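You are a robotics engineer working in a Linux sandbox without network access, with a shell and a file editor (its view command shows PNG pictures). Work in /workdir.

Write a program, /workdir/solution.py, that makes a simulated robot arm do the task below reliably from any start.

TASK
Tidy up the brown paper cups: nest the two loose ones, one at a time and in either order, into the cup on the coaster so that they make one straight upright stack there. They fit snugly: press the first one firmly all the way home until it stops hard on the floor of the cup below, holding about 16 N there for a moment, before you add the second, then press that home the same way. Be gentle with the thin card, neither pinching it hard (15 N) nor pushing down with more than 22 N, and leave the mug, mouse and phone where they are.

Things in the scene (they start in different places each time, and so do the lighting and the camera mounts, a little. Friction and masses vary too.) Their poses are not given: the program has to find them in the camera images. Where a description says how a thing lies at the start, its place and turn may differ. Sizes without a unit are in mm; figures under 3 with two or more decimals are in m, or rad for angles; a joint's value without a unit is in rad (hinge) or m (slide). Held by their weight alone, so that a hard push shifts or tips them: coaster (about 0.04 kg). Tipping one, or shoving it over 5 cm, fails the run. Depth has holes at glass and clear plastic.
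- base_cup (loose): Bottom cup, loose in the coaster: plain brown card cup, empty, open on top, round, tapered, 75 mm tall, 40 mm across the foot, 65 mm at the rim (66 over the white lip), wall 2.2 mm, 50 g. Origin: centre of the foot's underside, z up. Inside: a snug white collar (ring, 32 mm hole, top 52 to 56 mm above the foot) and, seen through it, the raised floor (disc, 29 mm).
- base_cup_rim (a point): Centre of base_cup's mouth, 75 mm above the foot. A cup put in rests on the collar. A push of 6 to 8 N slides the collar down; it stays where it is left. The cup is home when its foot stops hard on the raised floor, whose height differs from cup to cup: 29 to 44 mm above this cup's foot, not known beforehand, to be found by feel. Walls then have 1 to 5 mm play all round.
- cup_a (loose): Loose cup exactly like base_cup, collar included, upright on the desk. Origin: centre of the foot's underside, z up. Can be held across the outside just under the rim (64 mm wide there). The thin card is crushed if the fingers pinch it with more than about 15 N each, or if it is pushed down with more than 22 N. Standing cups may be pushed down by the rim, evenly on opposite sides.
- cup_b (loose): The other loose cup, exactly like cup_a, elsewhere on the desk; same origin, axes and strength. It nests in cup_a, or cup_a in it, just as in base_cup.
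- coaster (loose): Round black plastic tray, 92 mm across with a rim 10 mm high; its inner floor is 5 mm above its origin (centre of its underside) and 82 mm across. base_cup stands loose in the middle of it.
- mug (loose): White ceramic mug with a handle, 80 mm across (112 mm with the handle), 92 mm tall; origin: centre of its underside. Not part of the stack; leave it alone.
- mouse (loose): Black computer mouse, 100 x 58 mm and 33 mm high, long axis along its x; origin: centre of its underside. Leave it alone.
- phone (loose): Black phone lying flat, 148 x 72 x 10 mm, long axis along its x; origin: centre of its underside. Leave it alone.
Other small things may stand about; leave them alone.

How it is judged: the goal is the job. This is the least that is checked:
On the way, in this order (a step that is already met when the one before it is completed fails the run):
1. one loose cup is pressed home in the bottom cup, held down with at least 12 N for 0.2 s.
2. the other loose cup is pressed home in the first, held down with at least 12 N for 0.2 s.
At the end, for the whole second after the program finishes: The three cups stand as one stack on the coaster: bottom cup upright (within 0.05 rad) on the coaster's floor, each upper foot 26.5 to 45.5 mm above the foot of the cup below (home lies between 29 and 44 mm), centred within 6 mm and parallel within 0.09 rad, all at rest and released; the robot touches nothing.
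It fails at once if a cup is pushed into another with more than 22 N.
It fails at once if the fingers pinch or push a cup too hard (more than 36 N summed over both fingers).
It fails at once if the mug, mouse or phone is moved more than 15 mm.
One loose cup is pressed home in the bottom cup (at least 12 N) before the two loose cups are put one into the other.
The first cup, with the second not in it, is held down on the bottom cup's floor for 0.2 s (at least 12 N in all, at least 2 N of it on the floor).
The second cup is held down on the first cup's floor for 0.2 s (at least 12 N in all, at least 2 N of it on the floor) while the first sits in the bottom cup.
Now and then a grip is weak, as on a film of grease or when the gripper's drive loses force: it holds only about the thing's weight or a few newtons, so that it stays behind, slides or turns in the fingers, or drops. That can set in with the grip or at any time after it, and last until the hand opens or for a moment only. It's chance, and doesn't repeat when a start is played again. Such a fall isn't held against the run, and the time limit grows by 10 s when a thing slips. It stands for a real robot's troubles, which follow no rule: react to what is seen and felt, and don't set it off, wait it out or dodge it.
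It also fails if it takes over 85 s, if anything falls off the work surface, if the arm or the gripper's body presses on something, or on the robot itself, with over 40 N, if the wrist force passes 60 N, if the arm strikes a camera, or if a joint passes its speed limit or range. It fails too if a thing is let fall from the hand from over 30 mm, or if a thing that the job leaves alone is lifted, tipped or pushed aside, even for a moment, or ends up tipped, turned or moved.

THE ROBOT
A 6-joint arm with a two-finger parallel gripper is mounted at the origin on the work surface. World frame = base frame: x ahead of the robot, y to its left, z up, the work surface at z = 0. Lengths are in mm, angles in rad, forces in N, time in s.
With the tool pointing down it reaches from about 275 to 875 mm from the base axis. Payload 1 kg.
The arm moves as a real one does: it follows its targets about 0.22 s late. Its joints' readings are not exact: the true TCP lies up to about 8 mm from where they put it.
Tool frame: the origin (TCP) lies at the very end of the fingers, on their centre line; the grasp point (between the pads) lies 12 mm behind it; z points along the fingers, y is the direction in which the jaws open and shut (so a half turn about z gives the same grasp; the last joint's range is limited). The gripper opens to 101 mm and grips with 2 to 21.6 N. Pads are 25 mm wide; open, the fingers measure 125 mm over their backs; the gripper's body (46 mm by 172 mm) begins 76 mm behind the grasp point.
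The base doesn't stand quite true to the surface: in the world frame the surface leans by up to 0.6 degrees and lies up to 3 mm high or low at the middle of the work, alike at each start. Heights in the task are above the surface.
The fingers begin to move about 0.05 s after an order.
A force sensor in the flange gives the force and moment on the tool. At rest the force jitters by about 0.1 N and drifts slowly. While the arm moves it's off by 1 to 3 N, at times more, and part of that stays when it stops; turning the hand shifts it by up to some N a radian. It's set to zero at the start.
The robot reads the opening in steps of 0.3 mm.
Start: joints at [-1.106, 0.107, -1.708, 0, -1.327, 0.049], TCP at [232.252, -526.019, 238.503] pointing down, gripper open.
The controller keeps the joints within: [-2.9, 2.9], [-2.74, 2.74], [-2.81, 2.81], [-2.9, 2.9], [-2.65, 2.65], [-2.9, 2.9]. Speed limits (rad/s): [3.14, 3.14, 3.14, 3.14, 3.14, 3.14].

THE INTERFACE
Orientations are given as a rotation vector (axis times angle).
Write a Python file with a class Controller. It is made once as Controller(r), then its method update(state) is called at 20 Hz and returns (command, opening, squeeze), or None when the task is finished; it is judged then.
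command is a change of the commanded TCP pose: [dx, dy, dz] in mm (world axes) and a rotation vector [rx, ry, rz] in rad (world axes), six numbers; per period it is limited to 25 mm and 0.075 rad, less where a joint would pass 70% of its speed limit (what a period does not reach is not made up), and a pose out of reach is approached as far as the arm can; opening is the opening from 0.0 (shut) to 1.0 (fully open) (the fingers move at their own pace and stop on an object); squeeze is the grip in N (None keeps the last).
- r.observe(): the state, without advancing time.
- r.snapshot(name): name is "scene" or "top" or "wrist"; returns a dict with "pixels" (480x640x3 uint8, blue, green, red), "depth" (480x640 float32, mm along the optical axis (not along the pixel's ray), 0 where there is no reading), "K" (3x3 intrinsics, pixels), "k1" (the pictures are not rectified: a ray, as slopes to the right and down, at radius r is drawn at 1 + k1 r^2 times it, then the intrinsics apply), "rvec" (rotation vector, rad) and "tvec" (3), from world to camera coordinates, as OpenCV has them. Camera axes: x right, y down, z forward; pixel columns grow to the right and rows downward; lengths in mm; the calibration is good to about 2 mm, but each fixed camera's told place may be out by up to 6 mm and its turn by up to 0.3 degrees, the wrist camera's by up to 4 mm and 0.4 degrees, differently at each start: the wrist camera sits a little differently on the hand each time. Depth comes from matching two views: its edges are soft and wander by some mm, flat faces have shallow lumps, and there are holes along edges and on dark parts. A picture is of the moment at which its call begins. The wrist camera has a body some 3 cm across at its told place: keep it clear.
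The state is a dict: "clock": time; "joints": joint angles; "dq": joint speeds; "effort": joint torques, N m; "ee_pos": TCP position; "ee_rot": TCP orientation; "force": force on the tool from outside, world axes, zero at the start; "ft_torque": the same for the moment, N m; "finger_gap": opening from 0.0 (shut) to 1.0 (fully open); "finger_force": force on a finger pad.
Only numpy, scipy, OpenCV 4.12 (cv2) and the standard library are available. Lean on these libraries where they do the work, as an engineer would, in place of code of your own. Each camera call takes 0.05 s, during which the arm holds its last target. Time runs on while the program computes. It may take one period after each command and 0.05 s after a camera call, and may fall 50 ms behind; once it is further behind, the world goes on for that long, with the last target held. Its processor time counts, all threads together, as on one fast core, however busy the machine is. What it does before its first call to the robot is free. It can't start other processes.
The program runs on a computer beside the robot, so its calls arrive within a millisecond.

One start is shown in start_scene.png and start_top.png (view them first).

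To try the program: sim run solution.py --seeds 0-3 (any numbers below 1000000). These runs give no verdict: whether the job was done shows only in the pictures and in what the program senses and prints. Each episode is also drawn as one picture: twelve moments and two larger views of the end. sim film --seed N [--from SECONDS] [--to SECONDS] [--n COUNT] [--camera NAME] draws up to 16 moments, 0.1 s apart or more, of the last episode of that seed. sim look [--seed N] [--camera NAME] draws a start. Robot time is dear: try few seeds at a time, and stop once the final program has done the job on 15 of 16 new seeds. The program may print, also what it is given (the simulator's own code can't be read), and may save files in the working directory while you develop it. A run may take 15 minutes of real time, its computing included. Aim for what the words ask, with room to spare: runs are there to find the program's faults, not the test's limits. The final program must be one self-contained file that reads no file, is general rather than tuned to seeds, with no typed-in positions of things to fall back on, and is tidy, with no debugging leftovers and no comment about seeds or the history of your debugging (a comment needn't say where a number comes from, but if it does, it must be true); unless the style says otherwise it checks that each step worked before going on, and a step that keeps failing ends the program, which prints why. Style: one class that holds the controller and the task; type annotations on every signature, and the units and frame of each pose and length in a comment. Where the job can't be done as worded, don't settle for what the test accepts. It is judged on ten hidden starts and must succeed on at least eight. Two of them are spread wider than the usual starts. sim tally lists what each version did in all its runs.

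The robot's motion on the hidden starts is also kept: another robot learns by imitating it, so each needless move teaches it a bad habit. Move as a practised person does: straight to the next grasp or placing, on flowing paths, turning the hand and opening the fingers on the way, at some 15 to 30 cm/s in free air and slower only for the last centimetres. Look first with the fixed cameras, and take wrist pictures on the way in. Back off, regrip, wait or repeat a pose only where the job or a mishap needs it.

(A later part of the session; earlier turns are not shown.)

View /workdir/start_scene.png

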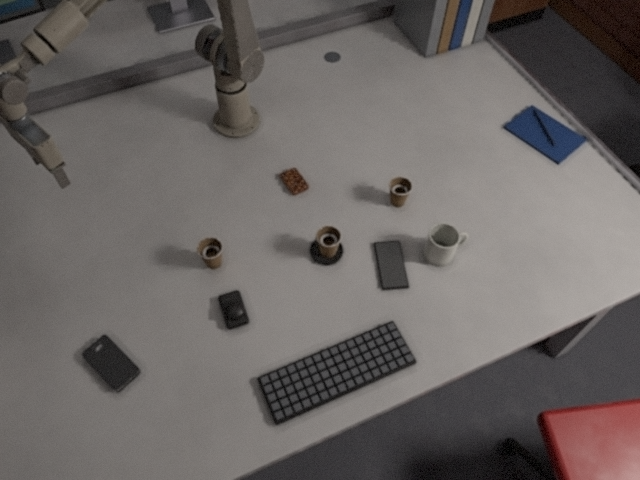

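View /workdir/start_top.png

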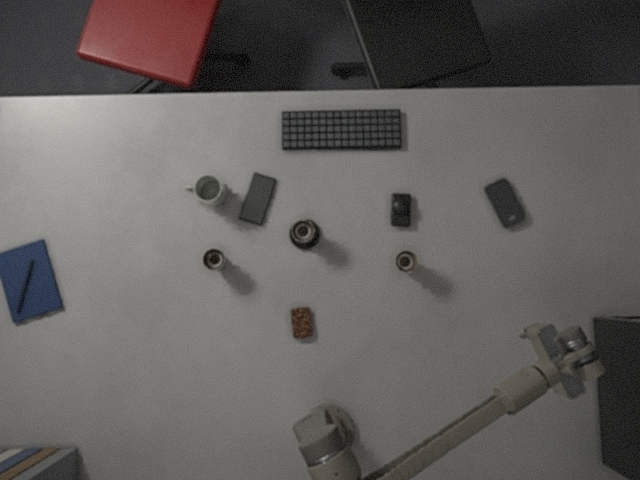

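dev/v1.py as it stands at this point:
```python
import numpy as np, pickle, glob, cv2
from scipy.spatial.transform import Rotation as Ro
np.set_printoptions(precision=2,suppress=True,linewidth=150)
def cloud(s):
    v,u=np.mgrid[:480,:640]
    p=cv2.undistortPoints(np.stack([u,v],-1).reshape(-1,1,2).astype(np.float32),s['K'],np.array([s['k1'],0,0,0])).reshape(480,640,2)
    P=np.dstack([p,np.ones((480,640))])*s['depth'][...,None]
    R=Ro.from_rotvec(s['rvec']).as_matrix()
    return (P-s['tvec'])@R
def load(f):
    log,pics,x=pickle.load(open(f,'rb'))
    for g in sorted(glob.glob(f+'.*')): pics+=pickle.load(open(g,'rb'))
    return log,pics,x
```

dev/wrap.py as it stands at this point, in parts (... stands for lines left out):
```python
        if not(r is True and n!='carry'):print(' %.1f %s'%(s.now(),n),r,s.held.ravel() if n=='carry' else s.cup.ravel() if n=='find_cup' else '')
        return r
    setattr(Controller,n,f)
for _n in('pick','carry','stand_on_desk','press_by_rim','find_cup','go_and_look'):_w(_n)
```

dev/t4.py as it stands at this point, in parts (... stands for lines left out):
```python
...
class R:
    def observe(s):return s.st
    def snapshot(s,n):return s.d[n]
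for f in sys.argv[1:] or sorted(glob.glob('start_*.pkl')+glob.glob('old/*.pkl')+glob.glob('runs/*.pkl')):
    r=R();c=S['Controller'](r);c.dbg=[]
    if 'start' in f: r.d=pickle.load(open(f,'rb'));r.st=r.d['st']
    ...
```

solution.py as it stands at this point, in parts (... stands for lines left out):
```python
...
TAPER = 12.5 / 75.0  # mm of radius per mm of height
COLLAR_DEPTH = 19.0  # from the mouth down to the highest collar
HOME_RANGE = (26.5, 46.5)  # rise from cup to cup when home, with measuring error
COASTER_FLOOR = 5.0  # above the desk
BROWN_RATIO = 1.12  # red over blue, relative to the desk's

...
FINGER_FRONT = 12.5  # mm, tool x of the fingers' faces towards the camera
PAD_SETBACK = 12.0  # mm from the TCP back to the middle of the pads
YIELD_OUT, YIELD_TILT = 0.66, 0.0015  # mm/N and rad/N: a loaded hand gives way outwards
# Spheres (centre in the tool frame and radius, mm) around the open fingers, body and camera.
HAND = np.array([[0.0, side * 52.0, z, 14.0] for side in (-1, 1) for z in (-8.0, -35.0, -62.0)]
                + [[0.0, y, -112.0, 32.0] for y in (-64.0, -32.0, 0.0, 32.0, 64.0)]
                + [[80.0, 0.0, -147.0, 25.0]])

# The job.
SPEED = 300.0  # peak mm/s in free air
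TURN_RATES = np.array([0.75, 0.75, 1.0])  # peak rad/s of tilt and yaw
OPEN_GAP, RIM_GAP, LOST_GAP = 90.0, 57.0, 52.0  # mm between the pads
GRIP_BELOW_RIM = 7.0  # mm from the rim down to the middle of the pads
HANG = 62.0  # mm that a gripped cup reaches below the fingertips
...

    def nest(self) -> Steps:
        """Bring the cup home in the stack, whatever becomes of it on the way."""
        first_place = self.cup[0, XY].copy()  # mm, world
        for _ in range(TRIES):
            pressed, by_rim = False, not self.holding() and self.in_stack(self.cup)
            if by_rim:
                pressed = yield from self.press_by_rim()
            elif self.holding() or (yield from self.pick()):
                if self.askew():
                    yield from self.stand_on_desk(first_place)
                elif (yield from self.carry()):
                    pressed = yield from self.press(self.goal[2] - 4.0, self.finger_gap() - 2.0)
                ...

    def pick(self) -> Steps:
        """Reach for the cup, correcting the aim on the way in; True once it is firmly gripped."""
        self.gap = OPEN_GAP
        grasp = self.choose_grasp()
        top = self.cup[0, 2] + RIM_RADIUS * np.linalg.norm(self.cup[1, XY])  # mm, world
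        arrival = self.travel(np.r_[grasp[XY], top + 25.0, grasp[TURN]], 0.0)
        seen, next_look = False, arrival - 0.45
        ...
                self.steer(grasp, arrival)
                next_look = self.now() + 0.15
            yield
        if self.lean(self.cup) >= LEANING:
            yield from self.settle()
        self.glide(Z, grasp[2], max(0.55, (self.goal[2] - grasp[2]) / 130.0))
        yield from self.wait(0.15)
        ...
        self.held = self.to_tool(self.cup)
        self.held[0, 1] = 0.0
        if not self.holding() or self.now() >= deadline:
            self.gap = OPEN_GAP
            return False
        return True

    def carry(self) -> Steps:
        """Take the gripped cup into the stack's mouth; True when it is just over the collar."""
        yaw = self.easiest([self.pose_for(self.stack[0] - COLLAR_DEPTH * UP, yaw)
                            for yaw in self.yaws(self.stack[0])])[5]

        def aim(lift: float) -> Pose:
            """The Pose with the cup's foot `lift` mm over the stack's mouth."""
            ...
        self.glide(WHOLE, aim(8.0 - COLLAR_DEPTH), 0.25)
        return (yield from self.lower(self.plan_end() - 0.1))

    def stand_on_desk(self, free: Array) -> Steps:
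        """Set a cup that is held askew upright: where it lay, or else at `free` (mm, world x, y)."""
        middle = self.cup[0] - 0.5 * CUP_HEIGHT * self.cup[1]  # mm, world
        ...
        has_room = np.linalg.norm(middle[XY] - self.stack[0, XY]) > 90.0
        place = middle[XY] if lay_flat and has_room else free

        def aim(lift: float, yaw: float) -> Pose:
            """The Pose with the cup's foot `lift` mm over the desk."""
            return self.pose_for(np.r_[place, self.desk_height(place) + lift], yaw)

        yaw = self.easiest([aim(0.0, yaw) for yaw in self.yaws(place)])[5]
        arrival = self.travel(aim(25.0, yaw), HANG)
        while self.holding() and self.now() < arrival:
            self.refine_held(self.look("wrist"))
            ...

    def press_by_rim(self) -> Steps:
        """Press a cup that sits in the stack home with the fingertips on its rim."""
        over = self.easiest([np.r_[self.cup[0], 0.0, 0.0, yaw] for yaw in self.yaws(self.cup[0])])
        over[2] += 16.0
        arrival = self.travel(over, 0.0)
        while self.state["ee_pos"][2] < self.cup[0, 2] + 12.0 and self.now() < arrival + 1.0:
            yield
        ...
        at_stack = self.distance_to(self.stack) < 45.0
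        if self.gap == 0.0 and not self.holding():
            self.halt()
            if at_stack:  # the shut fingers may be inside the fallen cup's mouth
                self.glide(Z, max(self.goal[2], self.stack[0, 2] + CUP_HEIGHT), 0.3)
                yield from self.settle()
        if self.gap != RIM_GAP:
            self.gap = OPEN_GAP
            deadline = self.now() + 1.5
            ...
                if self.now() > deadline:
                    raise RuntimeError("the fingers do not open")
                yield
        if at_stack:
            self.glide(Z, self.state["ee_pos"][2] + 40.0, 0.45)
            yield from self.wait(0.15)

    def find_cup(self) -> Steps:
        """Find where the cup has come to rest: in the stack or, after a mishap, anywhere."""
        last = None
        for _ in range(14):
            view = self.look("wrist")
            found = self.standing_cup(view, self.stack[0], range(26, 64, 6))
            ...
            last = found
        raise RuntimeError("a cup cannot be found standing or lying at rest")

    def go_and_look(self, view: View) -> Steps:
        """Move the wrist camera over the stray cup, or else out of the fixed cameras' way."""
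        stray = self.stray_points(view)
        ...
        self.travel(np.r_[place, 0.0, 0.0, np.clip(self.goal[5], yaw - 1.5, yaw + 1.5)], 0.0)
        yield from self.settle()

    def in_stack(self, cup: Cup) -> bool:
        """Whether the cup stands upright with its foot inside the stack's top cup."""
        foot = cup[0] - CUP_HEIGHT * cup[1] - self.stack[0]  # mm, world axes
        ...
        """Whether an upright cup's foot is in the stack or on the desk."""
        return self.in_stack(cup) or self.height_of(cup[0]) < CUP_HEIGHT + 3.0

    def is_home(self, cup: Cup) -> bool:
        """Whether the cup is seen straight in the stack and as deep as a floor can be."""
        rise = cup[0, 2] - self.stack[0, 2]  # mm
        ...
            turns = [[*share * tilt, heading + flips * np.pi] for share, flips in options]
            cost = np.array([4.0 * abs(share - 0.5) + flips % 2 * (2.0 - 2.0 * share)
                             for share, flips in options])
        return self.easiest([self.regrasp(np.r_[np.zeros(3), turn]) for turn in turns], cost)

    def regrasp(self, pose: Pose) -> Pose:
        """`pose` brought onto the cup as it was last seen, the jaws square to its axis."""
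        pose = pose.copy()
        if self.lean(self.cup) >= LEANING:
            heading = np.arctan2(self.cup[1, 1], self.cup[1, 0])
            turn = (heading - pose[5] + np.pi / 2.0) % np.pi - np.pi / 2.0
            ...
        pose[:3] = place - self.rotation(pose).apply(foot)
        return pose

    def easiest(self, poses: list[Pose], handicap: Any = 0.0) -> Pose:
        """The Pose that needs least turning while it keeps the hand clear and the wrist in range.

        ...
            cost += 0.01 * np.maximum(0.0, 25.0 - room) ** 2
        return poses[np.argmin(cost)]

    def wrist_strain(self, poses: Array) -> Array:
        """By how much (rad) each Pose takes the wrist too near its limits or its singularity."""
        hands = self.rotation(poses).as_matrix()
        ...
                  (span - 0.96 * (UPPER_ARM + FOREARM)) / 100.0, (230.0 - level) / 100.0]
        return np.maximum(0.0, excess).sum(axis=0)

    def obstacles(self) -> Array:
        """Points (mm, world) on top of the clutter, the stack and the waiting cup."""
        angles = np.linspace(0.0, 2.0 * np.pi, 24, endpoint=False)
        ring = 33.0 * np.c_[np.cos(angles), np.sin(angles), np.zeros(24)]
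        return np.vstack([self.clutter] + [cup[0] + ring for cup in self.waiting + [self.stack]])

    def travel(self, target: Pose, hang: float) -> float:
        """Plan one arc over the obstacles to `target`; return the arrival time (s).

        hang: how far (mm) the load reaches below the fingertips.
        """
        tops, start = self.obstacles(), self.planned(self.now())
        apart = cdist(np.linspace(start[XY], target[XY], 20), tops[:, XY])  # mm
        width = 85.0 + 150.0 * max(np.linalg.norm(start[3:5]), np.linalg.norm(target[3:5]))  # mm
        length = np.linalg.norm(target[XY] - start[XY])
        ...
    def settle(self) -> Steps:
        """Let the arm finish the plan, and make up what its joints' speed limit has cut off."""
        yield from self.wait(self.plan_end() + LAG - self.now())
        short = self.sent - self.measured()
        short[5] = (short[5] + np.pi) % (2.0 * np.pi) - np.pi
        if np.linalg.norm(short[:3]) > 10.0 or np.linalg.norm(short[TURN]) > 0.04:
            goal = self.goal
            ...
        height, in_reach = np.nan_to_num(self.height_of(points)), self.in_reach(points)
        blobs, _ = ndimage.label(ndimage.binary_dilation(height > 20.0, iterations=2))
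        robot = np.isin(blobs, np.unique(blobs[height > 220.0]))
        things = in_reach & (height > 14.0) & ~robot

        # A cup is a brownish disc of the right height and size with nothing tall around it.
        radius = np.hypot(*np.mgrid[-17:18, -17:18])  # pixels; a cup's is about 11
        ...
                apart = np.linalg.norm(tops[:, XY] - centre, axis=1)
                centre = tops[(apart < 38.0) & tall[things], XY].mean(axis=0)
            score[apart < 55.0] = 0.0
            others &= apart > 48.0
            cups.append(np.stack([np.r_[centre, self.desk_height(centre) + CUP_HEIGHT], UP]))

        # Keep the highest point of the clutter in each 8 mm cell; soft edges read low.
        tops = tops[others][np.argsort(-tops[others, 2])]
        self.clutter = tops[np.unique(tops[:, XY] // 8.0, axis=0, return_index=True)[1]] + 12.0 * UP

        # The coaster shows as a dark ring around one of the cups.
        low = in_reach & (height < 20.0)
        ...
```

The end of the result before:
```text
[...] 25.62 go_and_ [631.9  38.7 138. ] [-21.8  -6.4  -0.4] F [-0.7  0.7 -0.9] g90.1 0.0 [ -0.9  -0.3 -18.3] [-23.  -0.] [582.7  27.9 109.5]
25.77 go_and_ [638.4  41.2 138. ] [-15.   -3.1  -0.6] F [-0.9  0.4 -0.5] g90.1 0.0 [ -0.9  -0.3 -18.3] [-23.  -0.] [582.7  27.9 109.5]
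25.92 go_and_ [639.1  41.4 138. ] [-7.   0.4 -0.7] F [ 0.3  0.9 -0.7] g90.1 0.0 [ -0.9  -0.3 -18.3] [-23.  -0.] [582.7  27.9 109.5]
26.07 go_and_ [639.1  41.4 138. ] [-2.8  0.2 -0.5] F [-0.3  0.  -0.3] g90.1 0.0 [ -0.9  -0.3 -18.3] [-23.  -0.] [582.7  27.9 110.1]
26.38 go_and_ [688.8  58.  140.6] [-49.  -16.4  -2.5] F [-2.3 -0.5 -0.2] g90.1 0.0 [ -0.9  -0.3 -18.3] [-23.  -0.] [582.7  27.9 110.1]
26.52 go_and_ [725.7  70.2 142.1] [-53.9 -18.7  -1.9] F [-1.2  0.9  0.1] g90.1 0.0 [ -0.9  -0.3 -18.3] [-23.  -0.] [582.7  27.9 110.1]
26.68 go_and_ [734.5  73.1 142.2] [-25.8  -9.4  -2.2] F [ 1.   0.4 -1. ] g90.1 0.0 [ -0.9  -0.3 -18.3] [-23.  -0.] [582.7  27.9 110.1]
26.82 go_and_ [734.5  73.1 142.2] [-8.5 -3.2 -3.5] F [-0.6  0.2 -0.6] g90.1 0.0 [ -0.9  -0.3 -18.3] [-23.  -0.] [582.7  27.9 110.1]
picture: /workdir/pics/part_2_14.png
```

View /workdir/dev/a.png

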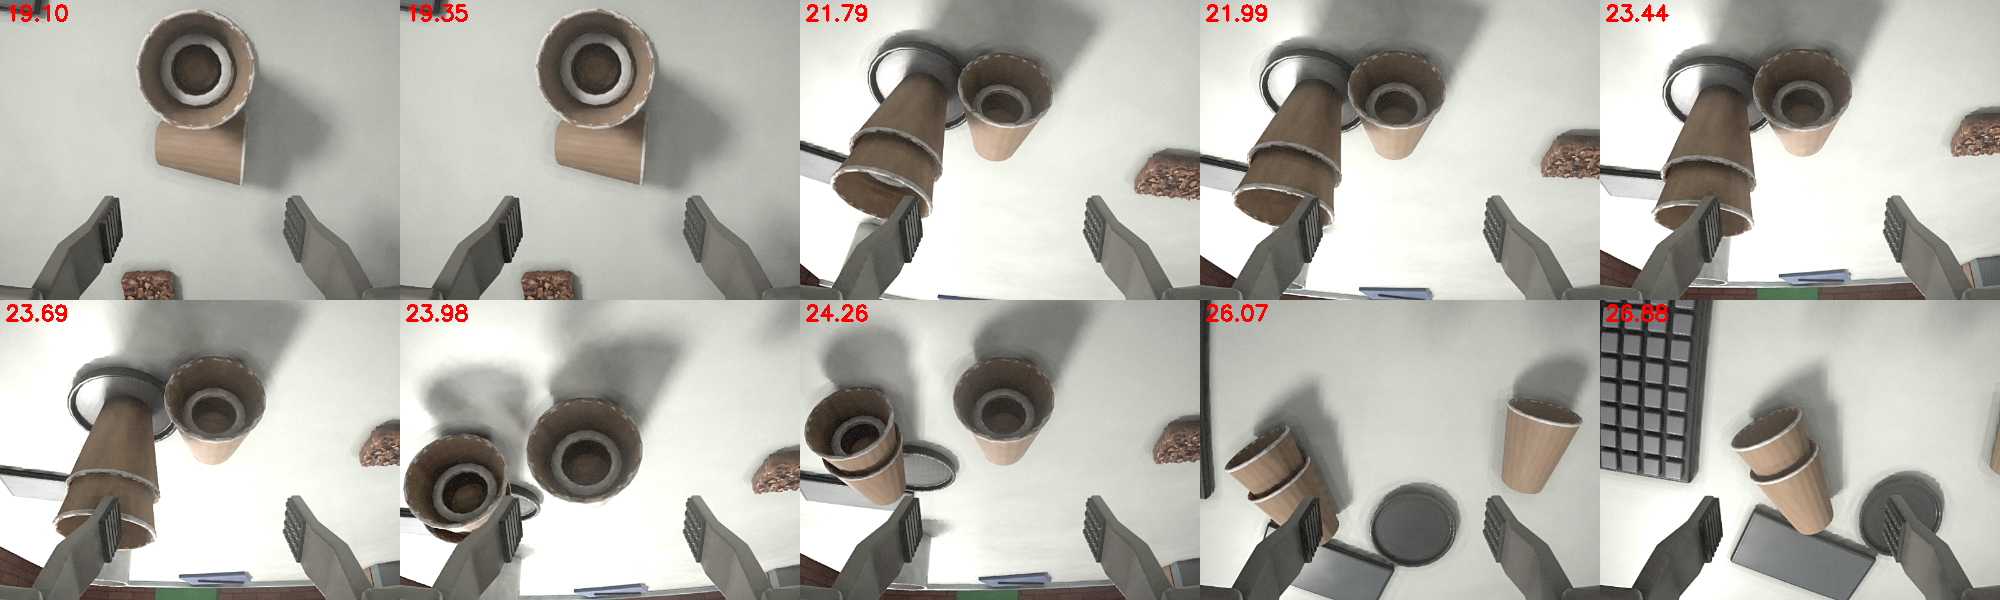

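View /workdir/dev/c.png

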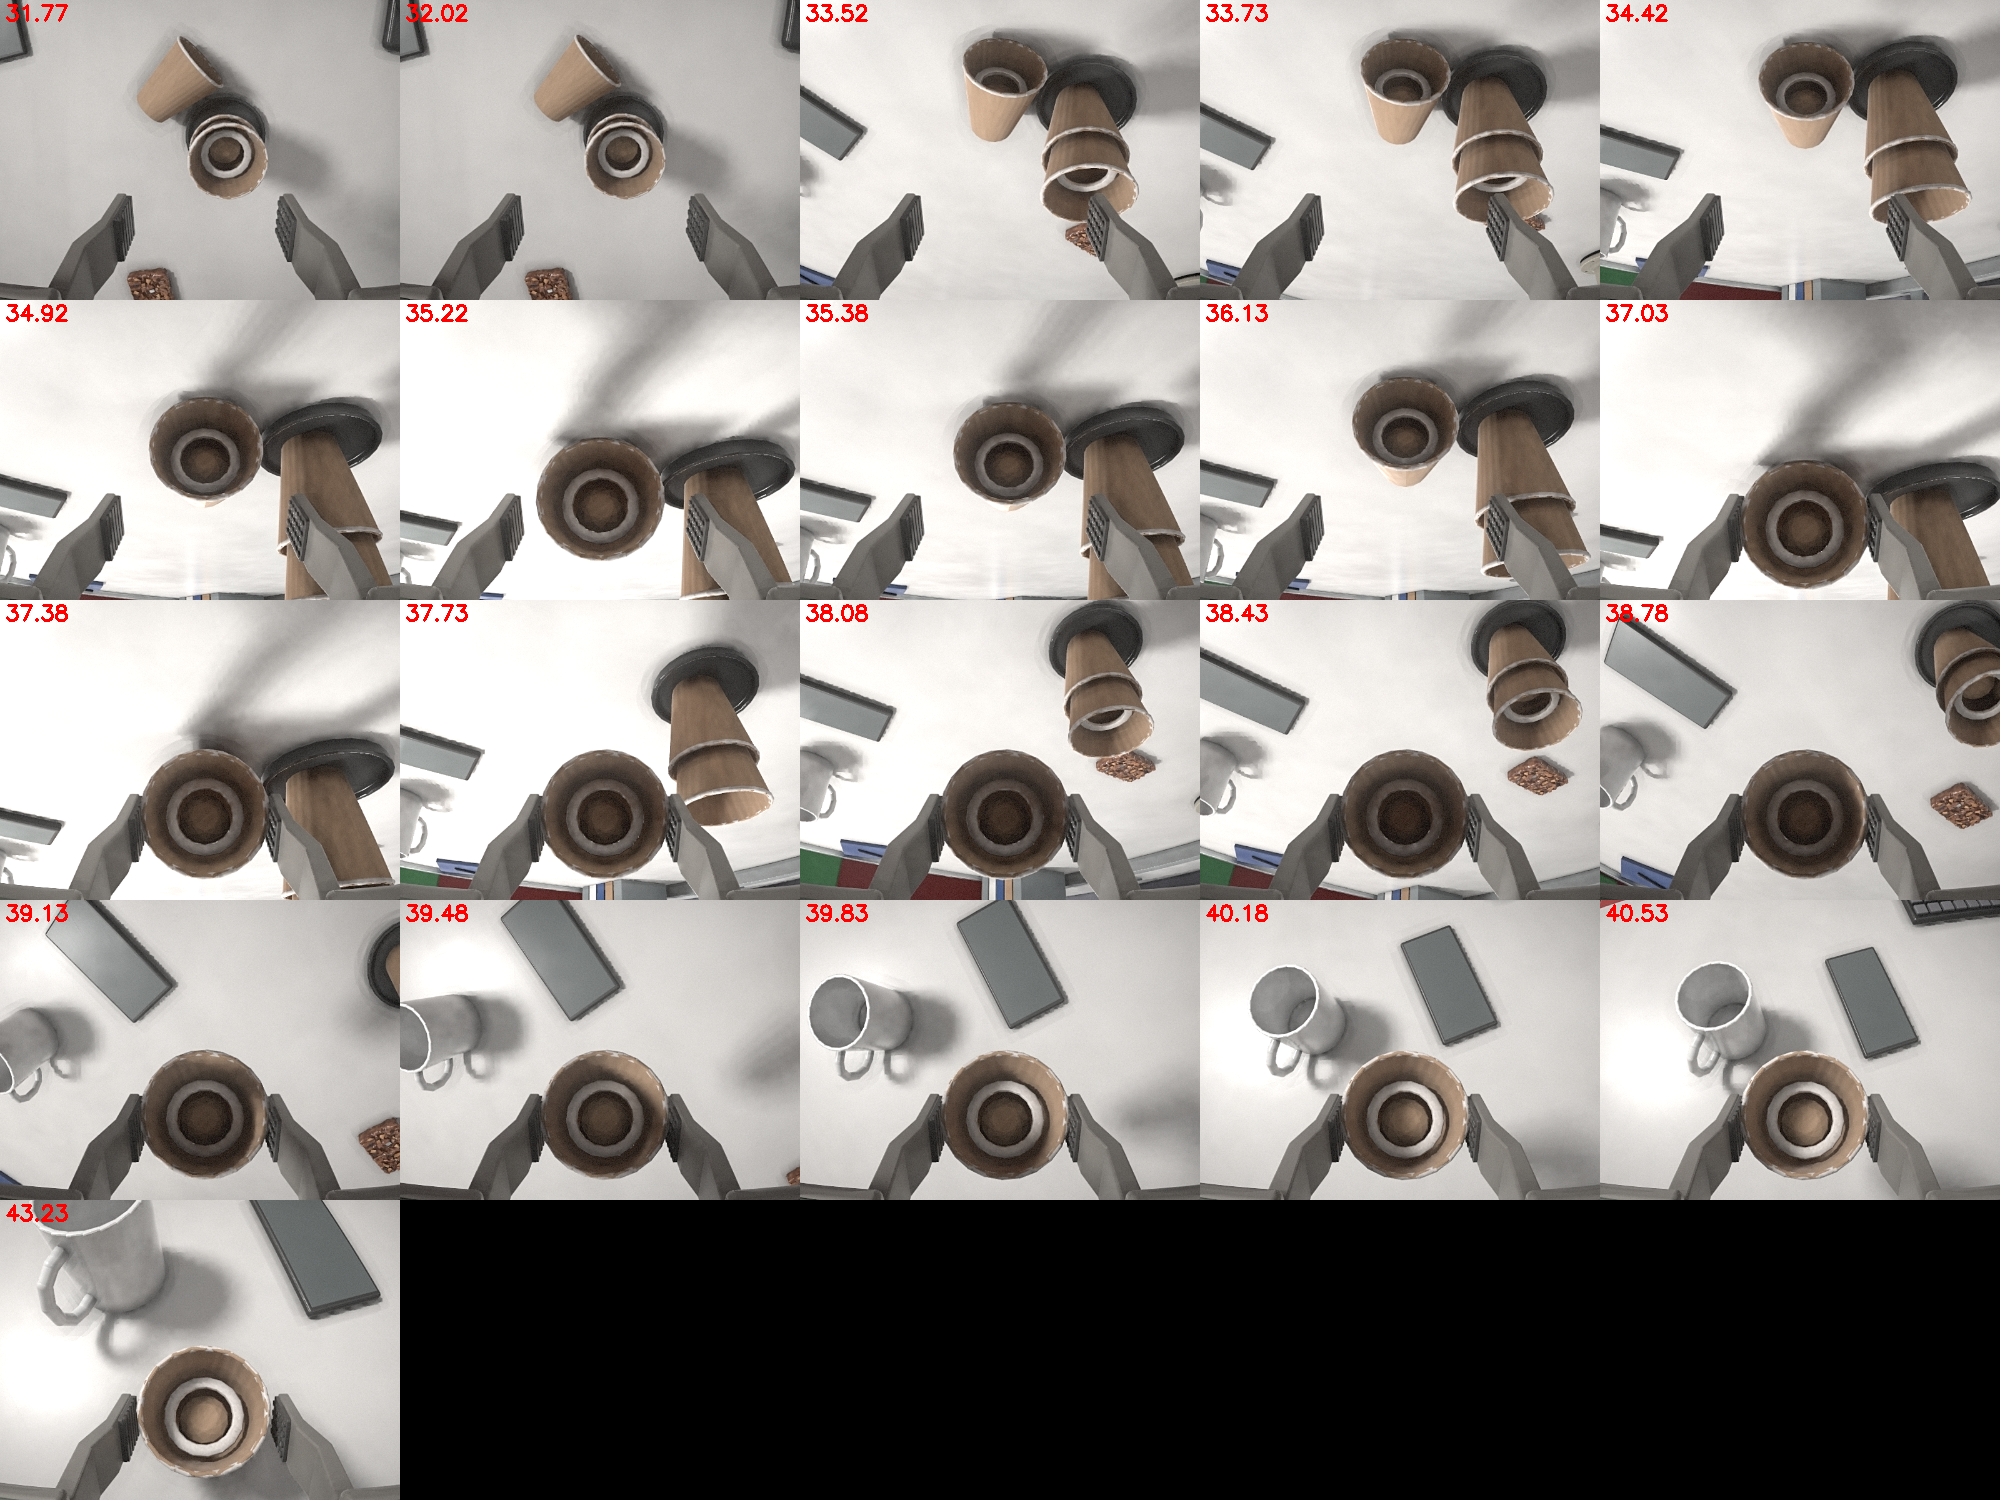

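```bash
cd /workdir; python3 - <<'E'
s=open('solution.py').read()
def rep(a,b,n=1):
    global s
    assert s.count(a)==n,(a,s.count(a)); s=s.replace(a,b)
def between(a,b,new):
    global s
    i=s.index(a);j=s.index(b,i);s=s[:i]+new+s[j:]
between("# Spheres (centre","# The job.",'''# Spheres (centre in the tool frame and radius, mm) around the shut fingers and the hand's body.
FINGERS = np.array([[x, side * y, z, 8.0] for x in (-6.0, 6.0) for side in (-1.0, 1.0)
                    for y, z in ((2.0, -6.0), (3.0, -20.0), (6.0, -35.0), (8.0, -50.0), (6.0, -68.0))])
BODY = np.array([[0.0, y, -110.0, 29.0] for y in np.linspace(-62.0, 62.0, 7)]
                + [[80.0, 0.0, -147.0, 25.0], [0.0, 0.0, -175.0, 45.0]])

''')
rep("OPEN_GAP, RIM_GAP, LOST_GAP = 90.0, 57.0, 52.0  # mm between the pads",
"""OPEN_GAP, TIGHT_GAP = 90.0, 80.0  # mm between the pads around a standing and a fallen cup
RIM_GAP, NUDGE_GAP = 57.0, 4.0  # mm between the pads to press on a rim and to push
LOST_GAP = 52.0  # mm: fingers that shut further than this hold no cup""")
rep("COASTER_FLOOR = 5.0  # above the desk","COASTER_FLOOR, COASTER_RIM, COASTER_RADIUS = 5.0, 10.0, 46.0  # heights above the desk; radius")
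rep("""        first_place = self.cup[0, XY].copy()  # mm, world
""","")
rep("self.stand_on_desk(first_place)","self.stand_on_desk()")
rep("""        self.gap = OPEN_GAP
        grasp = self.choose_grasp()
""","""        fallen = self.lean(self.cup) >= LEANING
        self.gap = TIGHT_GAP if fallen else OPEN_GAP
        grasp = self.choose_grasp()
        if fallen and not self.over_stack(self.cup) and self.room(grasp[None])[0] < 2.0:
            yield from self.nudge()
            return False
""")
rep("""        if self.lean(self.cup) >= LEANING:
            yield from self.settle()""","""        if fallen:
            yield from self.settle()""")
between("    def stand_on_desk(","        def aim(lift: float, yaw",'''    def nudge(self) -> Steps:
        """Push a fallen cup away from whatever leaves the hand no room to grasp it."""
        self.gap = NUDGE_GAP
        middle = self.cup[0, XY] - 0.5 * CUP_HEIGHT * self.cup[1, XY]  # mm, world
        tops, height = self.obstacles()[:, XY], self.desk_height(middle) + 26.0  # mm, world
        starts, ends, costs = [], [], []
        for way in self.circle(16)[:, XY]:
            along = abs(way @ self.cup[1, XY])
            behind = middle - (40.0 * along + 32.0 * np.sqrt(1.0 - along ** 2) + 18.0) * way
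            space = cdist([middle + 35.0 * way, middle + 70.0 * way], tops).min(axis=1)  # mm
            for yaw in self.yaws(middle)[::3]:
                starts.append(np.r_[behind, height, 0.0, 0.0, yaw])
                ends.append(np.r_[behind + 80.0 * way, height, 0.0, 0.0, yaw])
                costs.append(0.3 * np.maximum(0.0, 70.0 - space).sum() - 3.0 * along)
        starts, ends = np.array(starts), np.array(ends)
        room = np.min([self.room(starts + share * (ends - starts)) for share in (0.0, 0.5, 1.0)], 0)
        best = self.easiest(starts, np.array(costs) + 10.0 * np.maximum(0.0, 6.0 - room))
        if room[best] < 0.0:
            raise RuntimeError("a fallen cup lies where it can be neither grasped nor pushed clear")
        self.travel(starts[best] + np.r_[60.0 * UP, np.zeros(3)], 0.0)
        yield from self.wait(self.plan_end() - self.now())
        self.glide(Z, height, max(0.6, (self.goal[2] - height) / 130.0))
        if (yield from self.lower(self.plan_end())):
            self.glide(XY, ends[best, XY], 1.4)
            yield from self.wait(1.4)
        self.glide(Z, height + 110.0, 0.6)
        yield from self.wait(0.4)
        self.gap = TIGHT_GAP

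    def stand_on_desk(self) -> Steps:
        """Set a cup that is held askew upright on the nearest free part of the desk."""
        offsets = np.mgrid[-200.0:201.0:20.0, -200.0:201.0:20.0].reshape(2, -1).T  # mm, world axes
        places = self.cup[0, XY] + offsets
        crowding = np.maximum(0.0, 95.0 - cdist(places, self.obstacles()[:, XY]).min(axis=1))
        far_out = np.maximum(0.0, np.abs(np.linalg.norm(places, axis=1) - 530.0) - 130.0)
        place = places[np.argmin(np.linalg.norm(offsets, axis=1) + 10.0 * (crowding + far_out))]

''')
rep("""        yaw = self.easiest([aim(0.0, yaw) for yaw in self.yaws(place)])[5]
""","""        yaws = self.yaws(place)
        yaw = yaws[self.easiest([aim(0.0, yaw) for yaw in yaws])]
""")
rep("""        yaw = self.easiest([self.pose_for(self.stack[0] - COLLAR_DEPTH * UP, yaw)
                            for yaw in self.yaws(self.stack[0])])[5]
""","""        yaws, floor = self.yaws(self.stack[0]), self.stack[0] - 45.0 * UP  # mm, world
        yaw = yaws[self.easiest([self.pose_for(floor, yaw) for yaw in yaws], with_stack=False)]
""")
rep("""        over = self.easiest([np.r_[self.cup[0], 0.0, 0.0, yaw] for yaw in self.yaws(self.cup[0])])
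        over[2] += 16.0
""","""        poses = [np.r_[self.cup[0] + 16.0 * UP, 0.0, 0.0, yaw] for yaw in self.yaws(self.cup[0])]
        over = poses[self.easiest(poses)]
""")
rep("""        return self.easiest([self.regrasp(np.r_[np.zeros(3), turn]) for turn in turns], cost)
""","""        poses = [self.regrasp(np.r_[np.zeros(3), turn]) for turn in turns]
        return poses[self.easiest(poses, cost)]
""")
between("    def easiest(","    def wrist_strain",'''    def easiest(self, poses: Any, handicap: Any = 0.0) -> int:
        """Which Pose needs least turning while it keeps the hand clear and the wrist in range.

        handicap: a cost for each Pose, in rad of turning.
        """
        poses = np.array(poses)
        facing = np.arctan2(self.stack[0, 1], self.stack[0, 0])
        cost = handicap + np.abs(poses[:, 5] - facing) + 0.6 * np.abs(poses[:, 5] - self.goal[5])
        for share in np.linspace(0.2, 1.0, 5):
            cost += 20.0 * self.wrist_strain(self.goal + share * (poses - self.goal))
        return int(np.argmin(cost + 0.02 * np.maximum(0.0, 22.0 - self.room(poses)) ** 2))

    def room(self, poses: Array) -> Array:
        """How far (mm) the opened hand stays from the obstacles on coming down to each Pose."""
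        spheres = np.vstack([FINGERS, BODY])
        spheres[:len(FINGERS), 1] += np.sign(FINGERS[:, 1]) * (self.gap or OPEN_GAP) / 2.0
        centres = poses[:, None, :3] + spheres[:, :3] @ self.rotation(poses).inv().as_matrix()
        centres, tops = centres.reshape(-1, 3), self.obstacles()
        tops = tops[cdist(tops[:, XY], poses[:, XY]).min(axis=1) < 200.0]
        apart = np.hypot(cdist(centres[:, XY], tops[:, XY]),
                         np.maximum(0.0, centres[:, Z] - tops[:, 2])).min(axis=1, initial=200.0)
        return (apart.reshape(len(poses), -1) - spheres[:, 3]).min(axis=1)

''')
rep(", with_stack=False","")
rep("self.stack[0] - 45.0 * UP  # mm, world","self.stack[0] - 35.0 * UP  # mm, world")
between("    def obstacles(","    def travel(",'''    def obstacles(self) -> Array:
        """Points (mm, world) on top of the clutter, the coaster, the stack and the waiting cup."""
        coaster = np.r_[self.stack[0, XY], self.desk_height(self.stack[0]) + COASTER_RIM]
        rims = [cup[0] + (RIM_RADIUS + 2.0) * self.circle(24) for cup in self.waiting + [self.stack]]
        return np.vstack([self.clutter, coaster + COASTER_RADIUS * self.circle(24), *rims])

    @staticmethod
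    def circle(count: int) -> Array:
        """Evenly spread level unit vectors (world)."""
        angles = np.linspace(0.0, 2.0 * np.pi, count, endpoint=False)
        return np.c_[np.cos(angles), np.sin(angles), np.zeros(count)]

''')
rep("""        tops, start = self.obstacles(), self.planned(self.now())
""","""        self.state = self.robot.observe()  # the clock has run on while the target was chosen
        tops, start = self.obstacles(), self.planned(self.now())
""")
rep("""        short = self.sent - self.measured()
""","""        deadline = self.now() + 1.0
        while np.abs(self.state["dq"]).max() > 0.05 and self.now() < deadline:
            yield
        short = self.sent - self.measured()
""")
between("        if self.gap != RIM_GAP:","        if at_stack:\n            self.glide(Z, self.state",'''        if self.gap == 0.0:
            self.gap = OPEN_GAP
            deadline = self.now() + 1.5
            while self.finger_gap() < 72.0:
                if self.now() > deadline:
                    raise RuntimeError("the fingers do not open")
                yield
''')
between("        last = None\n        for _ in range(14)","    def go_and_look",'''        last, moves, deadline = None, 0, self.now() + 15.0
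        while moves < 5 and self.now() < deadline:
            view = self.look("wrist")
            found = self.standing_cup(view, self.stack[0], range(26, 64, 6))
            if found is None:
                found = self.stray_cup(view)
            if found is None:
                moves += 1
                yield from self.go_and_look(view)
            elif self.stands(found) or (last is not None and np.linalg.norm(found - last) < 2.0):
                self.cup = found
                return
            else:  # it may still be falling or rolling
                yield from self.wait(0.2)
            last = found
        raise RuntimeError("a cup cannot be found standing or lying at rest")

''')
between("    def in_stack(","    def is_home",'''    def over_stack(self, cup: Cup) -> bool:
        """Whether the cup's foot is inside the stack's top cup."""
        foot = cup[0] - CUP_HEIGHT * cup[1] - self.stack[0]  # mm, world axes
        return bool(np.linalg.norm(foot[XY]) < 20.0 and -CUP_HEIGHT < foot[2] < -5.0)

    def in_stack(self, cup: Cup) -> bool:
        """Whether the cup stands upright in the stack's top cup."""
        return self.over_stack(cup) and self.lean(cup) < LEANING

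    def stands(self, cup: Cup) -> bool:
        """Whether the cup stands upright in the stack or on the desk."""
        on_desk = self.lean(cup) < 0.05 and self.height_of(cup[0]) < CUP_HEIGHT + 3.0
        return self.in_stack(cup) or on_desk

''')
rep("""        things = in_reach & (height > 14.0) & ~robot
""","""        glass = ndimage.binary_opening(np.isnan(points[..., 2]), iterations=2)
        by_glass = ndimage.binary_dilation(glass, iterations=2)  # the phone is a hole in the depth
        things = in_reach & ~robot & ((cv2.blur(height, (5, 5)) > 7.0) | by_glass)
""")
rep("            others &= apart > 48.0\n","            others &= apart > np.where(tall[things], 48.0, 60.0)\n")
rep("""        self.clutter = tops[np.unique(tops[:, XY] // 8.0, axis=0, return_index=True)[1]] + 12.0 * UP
""","""        self.clutter = tops[np.unique(tops[:, XY] // 8.0, axis=0, return_index=True)[1]] + 10.0 * UP
""")
open('solution.py','w').write(s)
s=open('dev/wrap.py').read()
rep("'stand_on_desk',","'stand_on_desk','nudge',")
open('dev/wrap.py','w').write(s)
E
cd dev; python3 t4.py | tail -8; cat > t5.py <<'E'
import sys,time;sys.path.insert(0,'..')
from v1 import *
import solution as S
class R:
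    def observe(s):return s.st
    def snapshot(s,n):return s.d[n]
ims=[]
for f in sorted(glob.glob('runs/*.pkl'))[:6]:
    log,pics,x=load(f);r=R();c=S.Controller(r);r.st=pics[0][1];r.d={'top':pics[0][2]};t=time.time();c.survey();t=time.time()-t
    im=np.zeros((500,1000,3),np.uint8)
    for p in c.obstacles(): cv2.circle(im,(int(500-p[1]/2),int(500-p[0]/2)),2,tuple(int(v) for v in cv2.applyColorMap(np.uint8([[min(255,max(0,c.height_of(p)*2.5+30))]]),2)[0,0]),-1)
    ims.append(im);c.cup=c.waiting.pop();c.gap=90.;t1=time.time();g=c.choose_grasp();print(t,time.time()-t1,len(c.clutter),g,c.room(g[None]))
ims+=[ims[0]*0]*(len(ims)%2)
cv2.imwrite('a.png',np.vstack([np.hstack(ims[i:i+2]) for i in range(0,len(ims),2)]))
E
python3 t5.py
```

View /workdir/dev/a.png

```text
[(0.96, 0.18), (0.94, 0.18), (0.91, 0.16)] next 0.06 dark [0.29 0.87 0.91] clutter top 99
[(0.99, 0.14), (0.99, 0.15), (0.98, 0.15)] next 0.02 dark [0.41 0.84 0.93] clutter top 98
[(0.99, 0.26), (0.97, 0.24), (0.96, 0.23)] next 0.14 dark [0.35 0.79 0.91] clutter top 95
[(0.99, 0.25), (0.98, 0.22), (0.97, 0.24)] next 0.12 dark [0.27 0.85 0.9 ] clutter top 95
[(0.99, 0.22), (0.99, 0.24), (0.94, 0.23)] next 0.06 dark [0.36 0.81 0.9 ] clutter top 97
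[(1.0, 0.16), (0.98, 0.13), (0.95, 0.15)] next 0.20 dark [0.38 0.9  0.92] clutter top 94
[(0.98, 0.23), (0.98, 0.25), (0.96, 0.25)] next 0.05 dark [0.29 0.84 0.91] clutter top 92
[(0.99, 0.14), (0.97, 0.15), (0.95, 0.14)] next 0.01 dark [0.34 0.79 0.93] clutter top 96
0.1293315887451172 0.0028116703033447266 1544 [ 465.23 -278.49   47.91    0.      0.      0.06] [155.]
0.18760132789611816 0.004811763763427734 1533 [431.54 318.42  52.12   0.     0.    -0.11] [129.51]
0.10707688331604004 0.003234386444091797 1518 [485.37 273.03  50.84   0.     0.     0.21] [88.02]
0.11069202423095703 0.003304004669189453 1558 [390.6  233.85  51.02   0.     0.     0.09] [95.59]
0.10209488868713379 0.0033903121948242188 1525 [ 477.72 -239.64   56.6     0.      0.     -0.01] [130.04]
```

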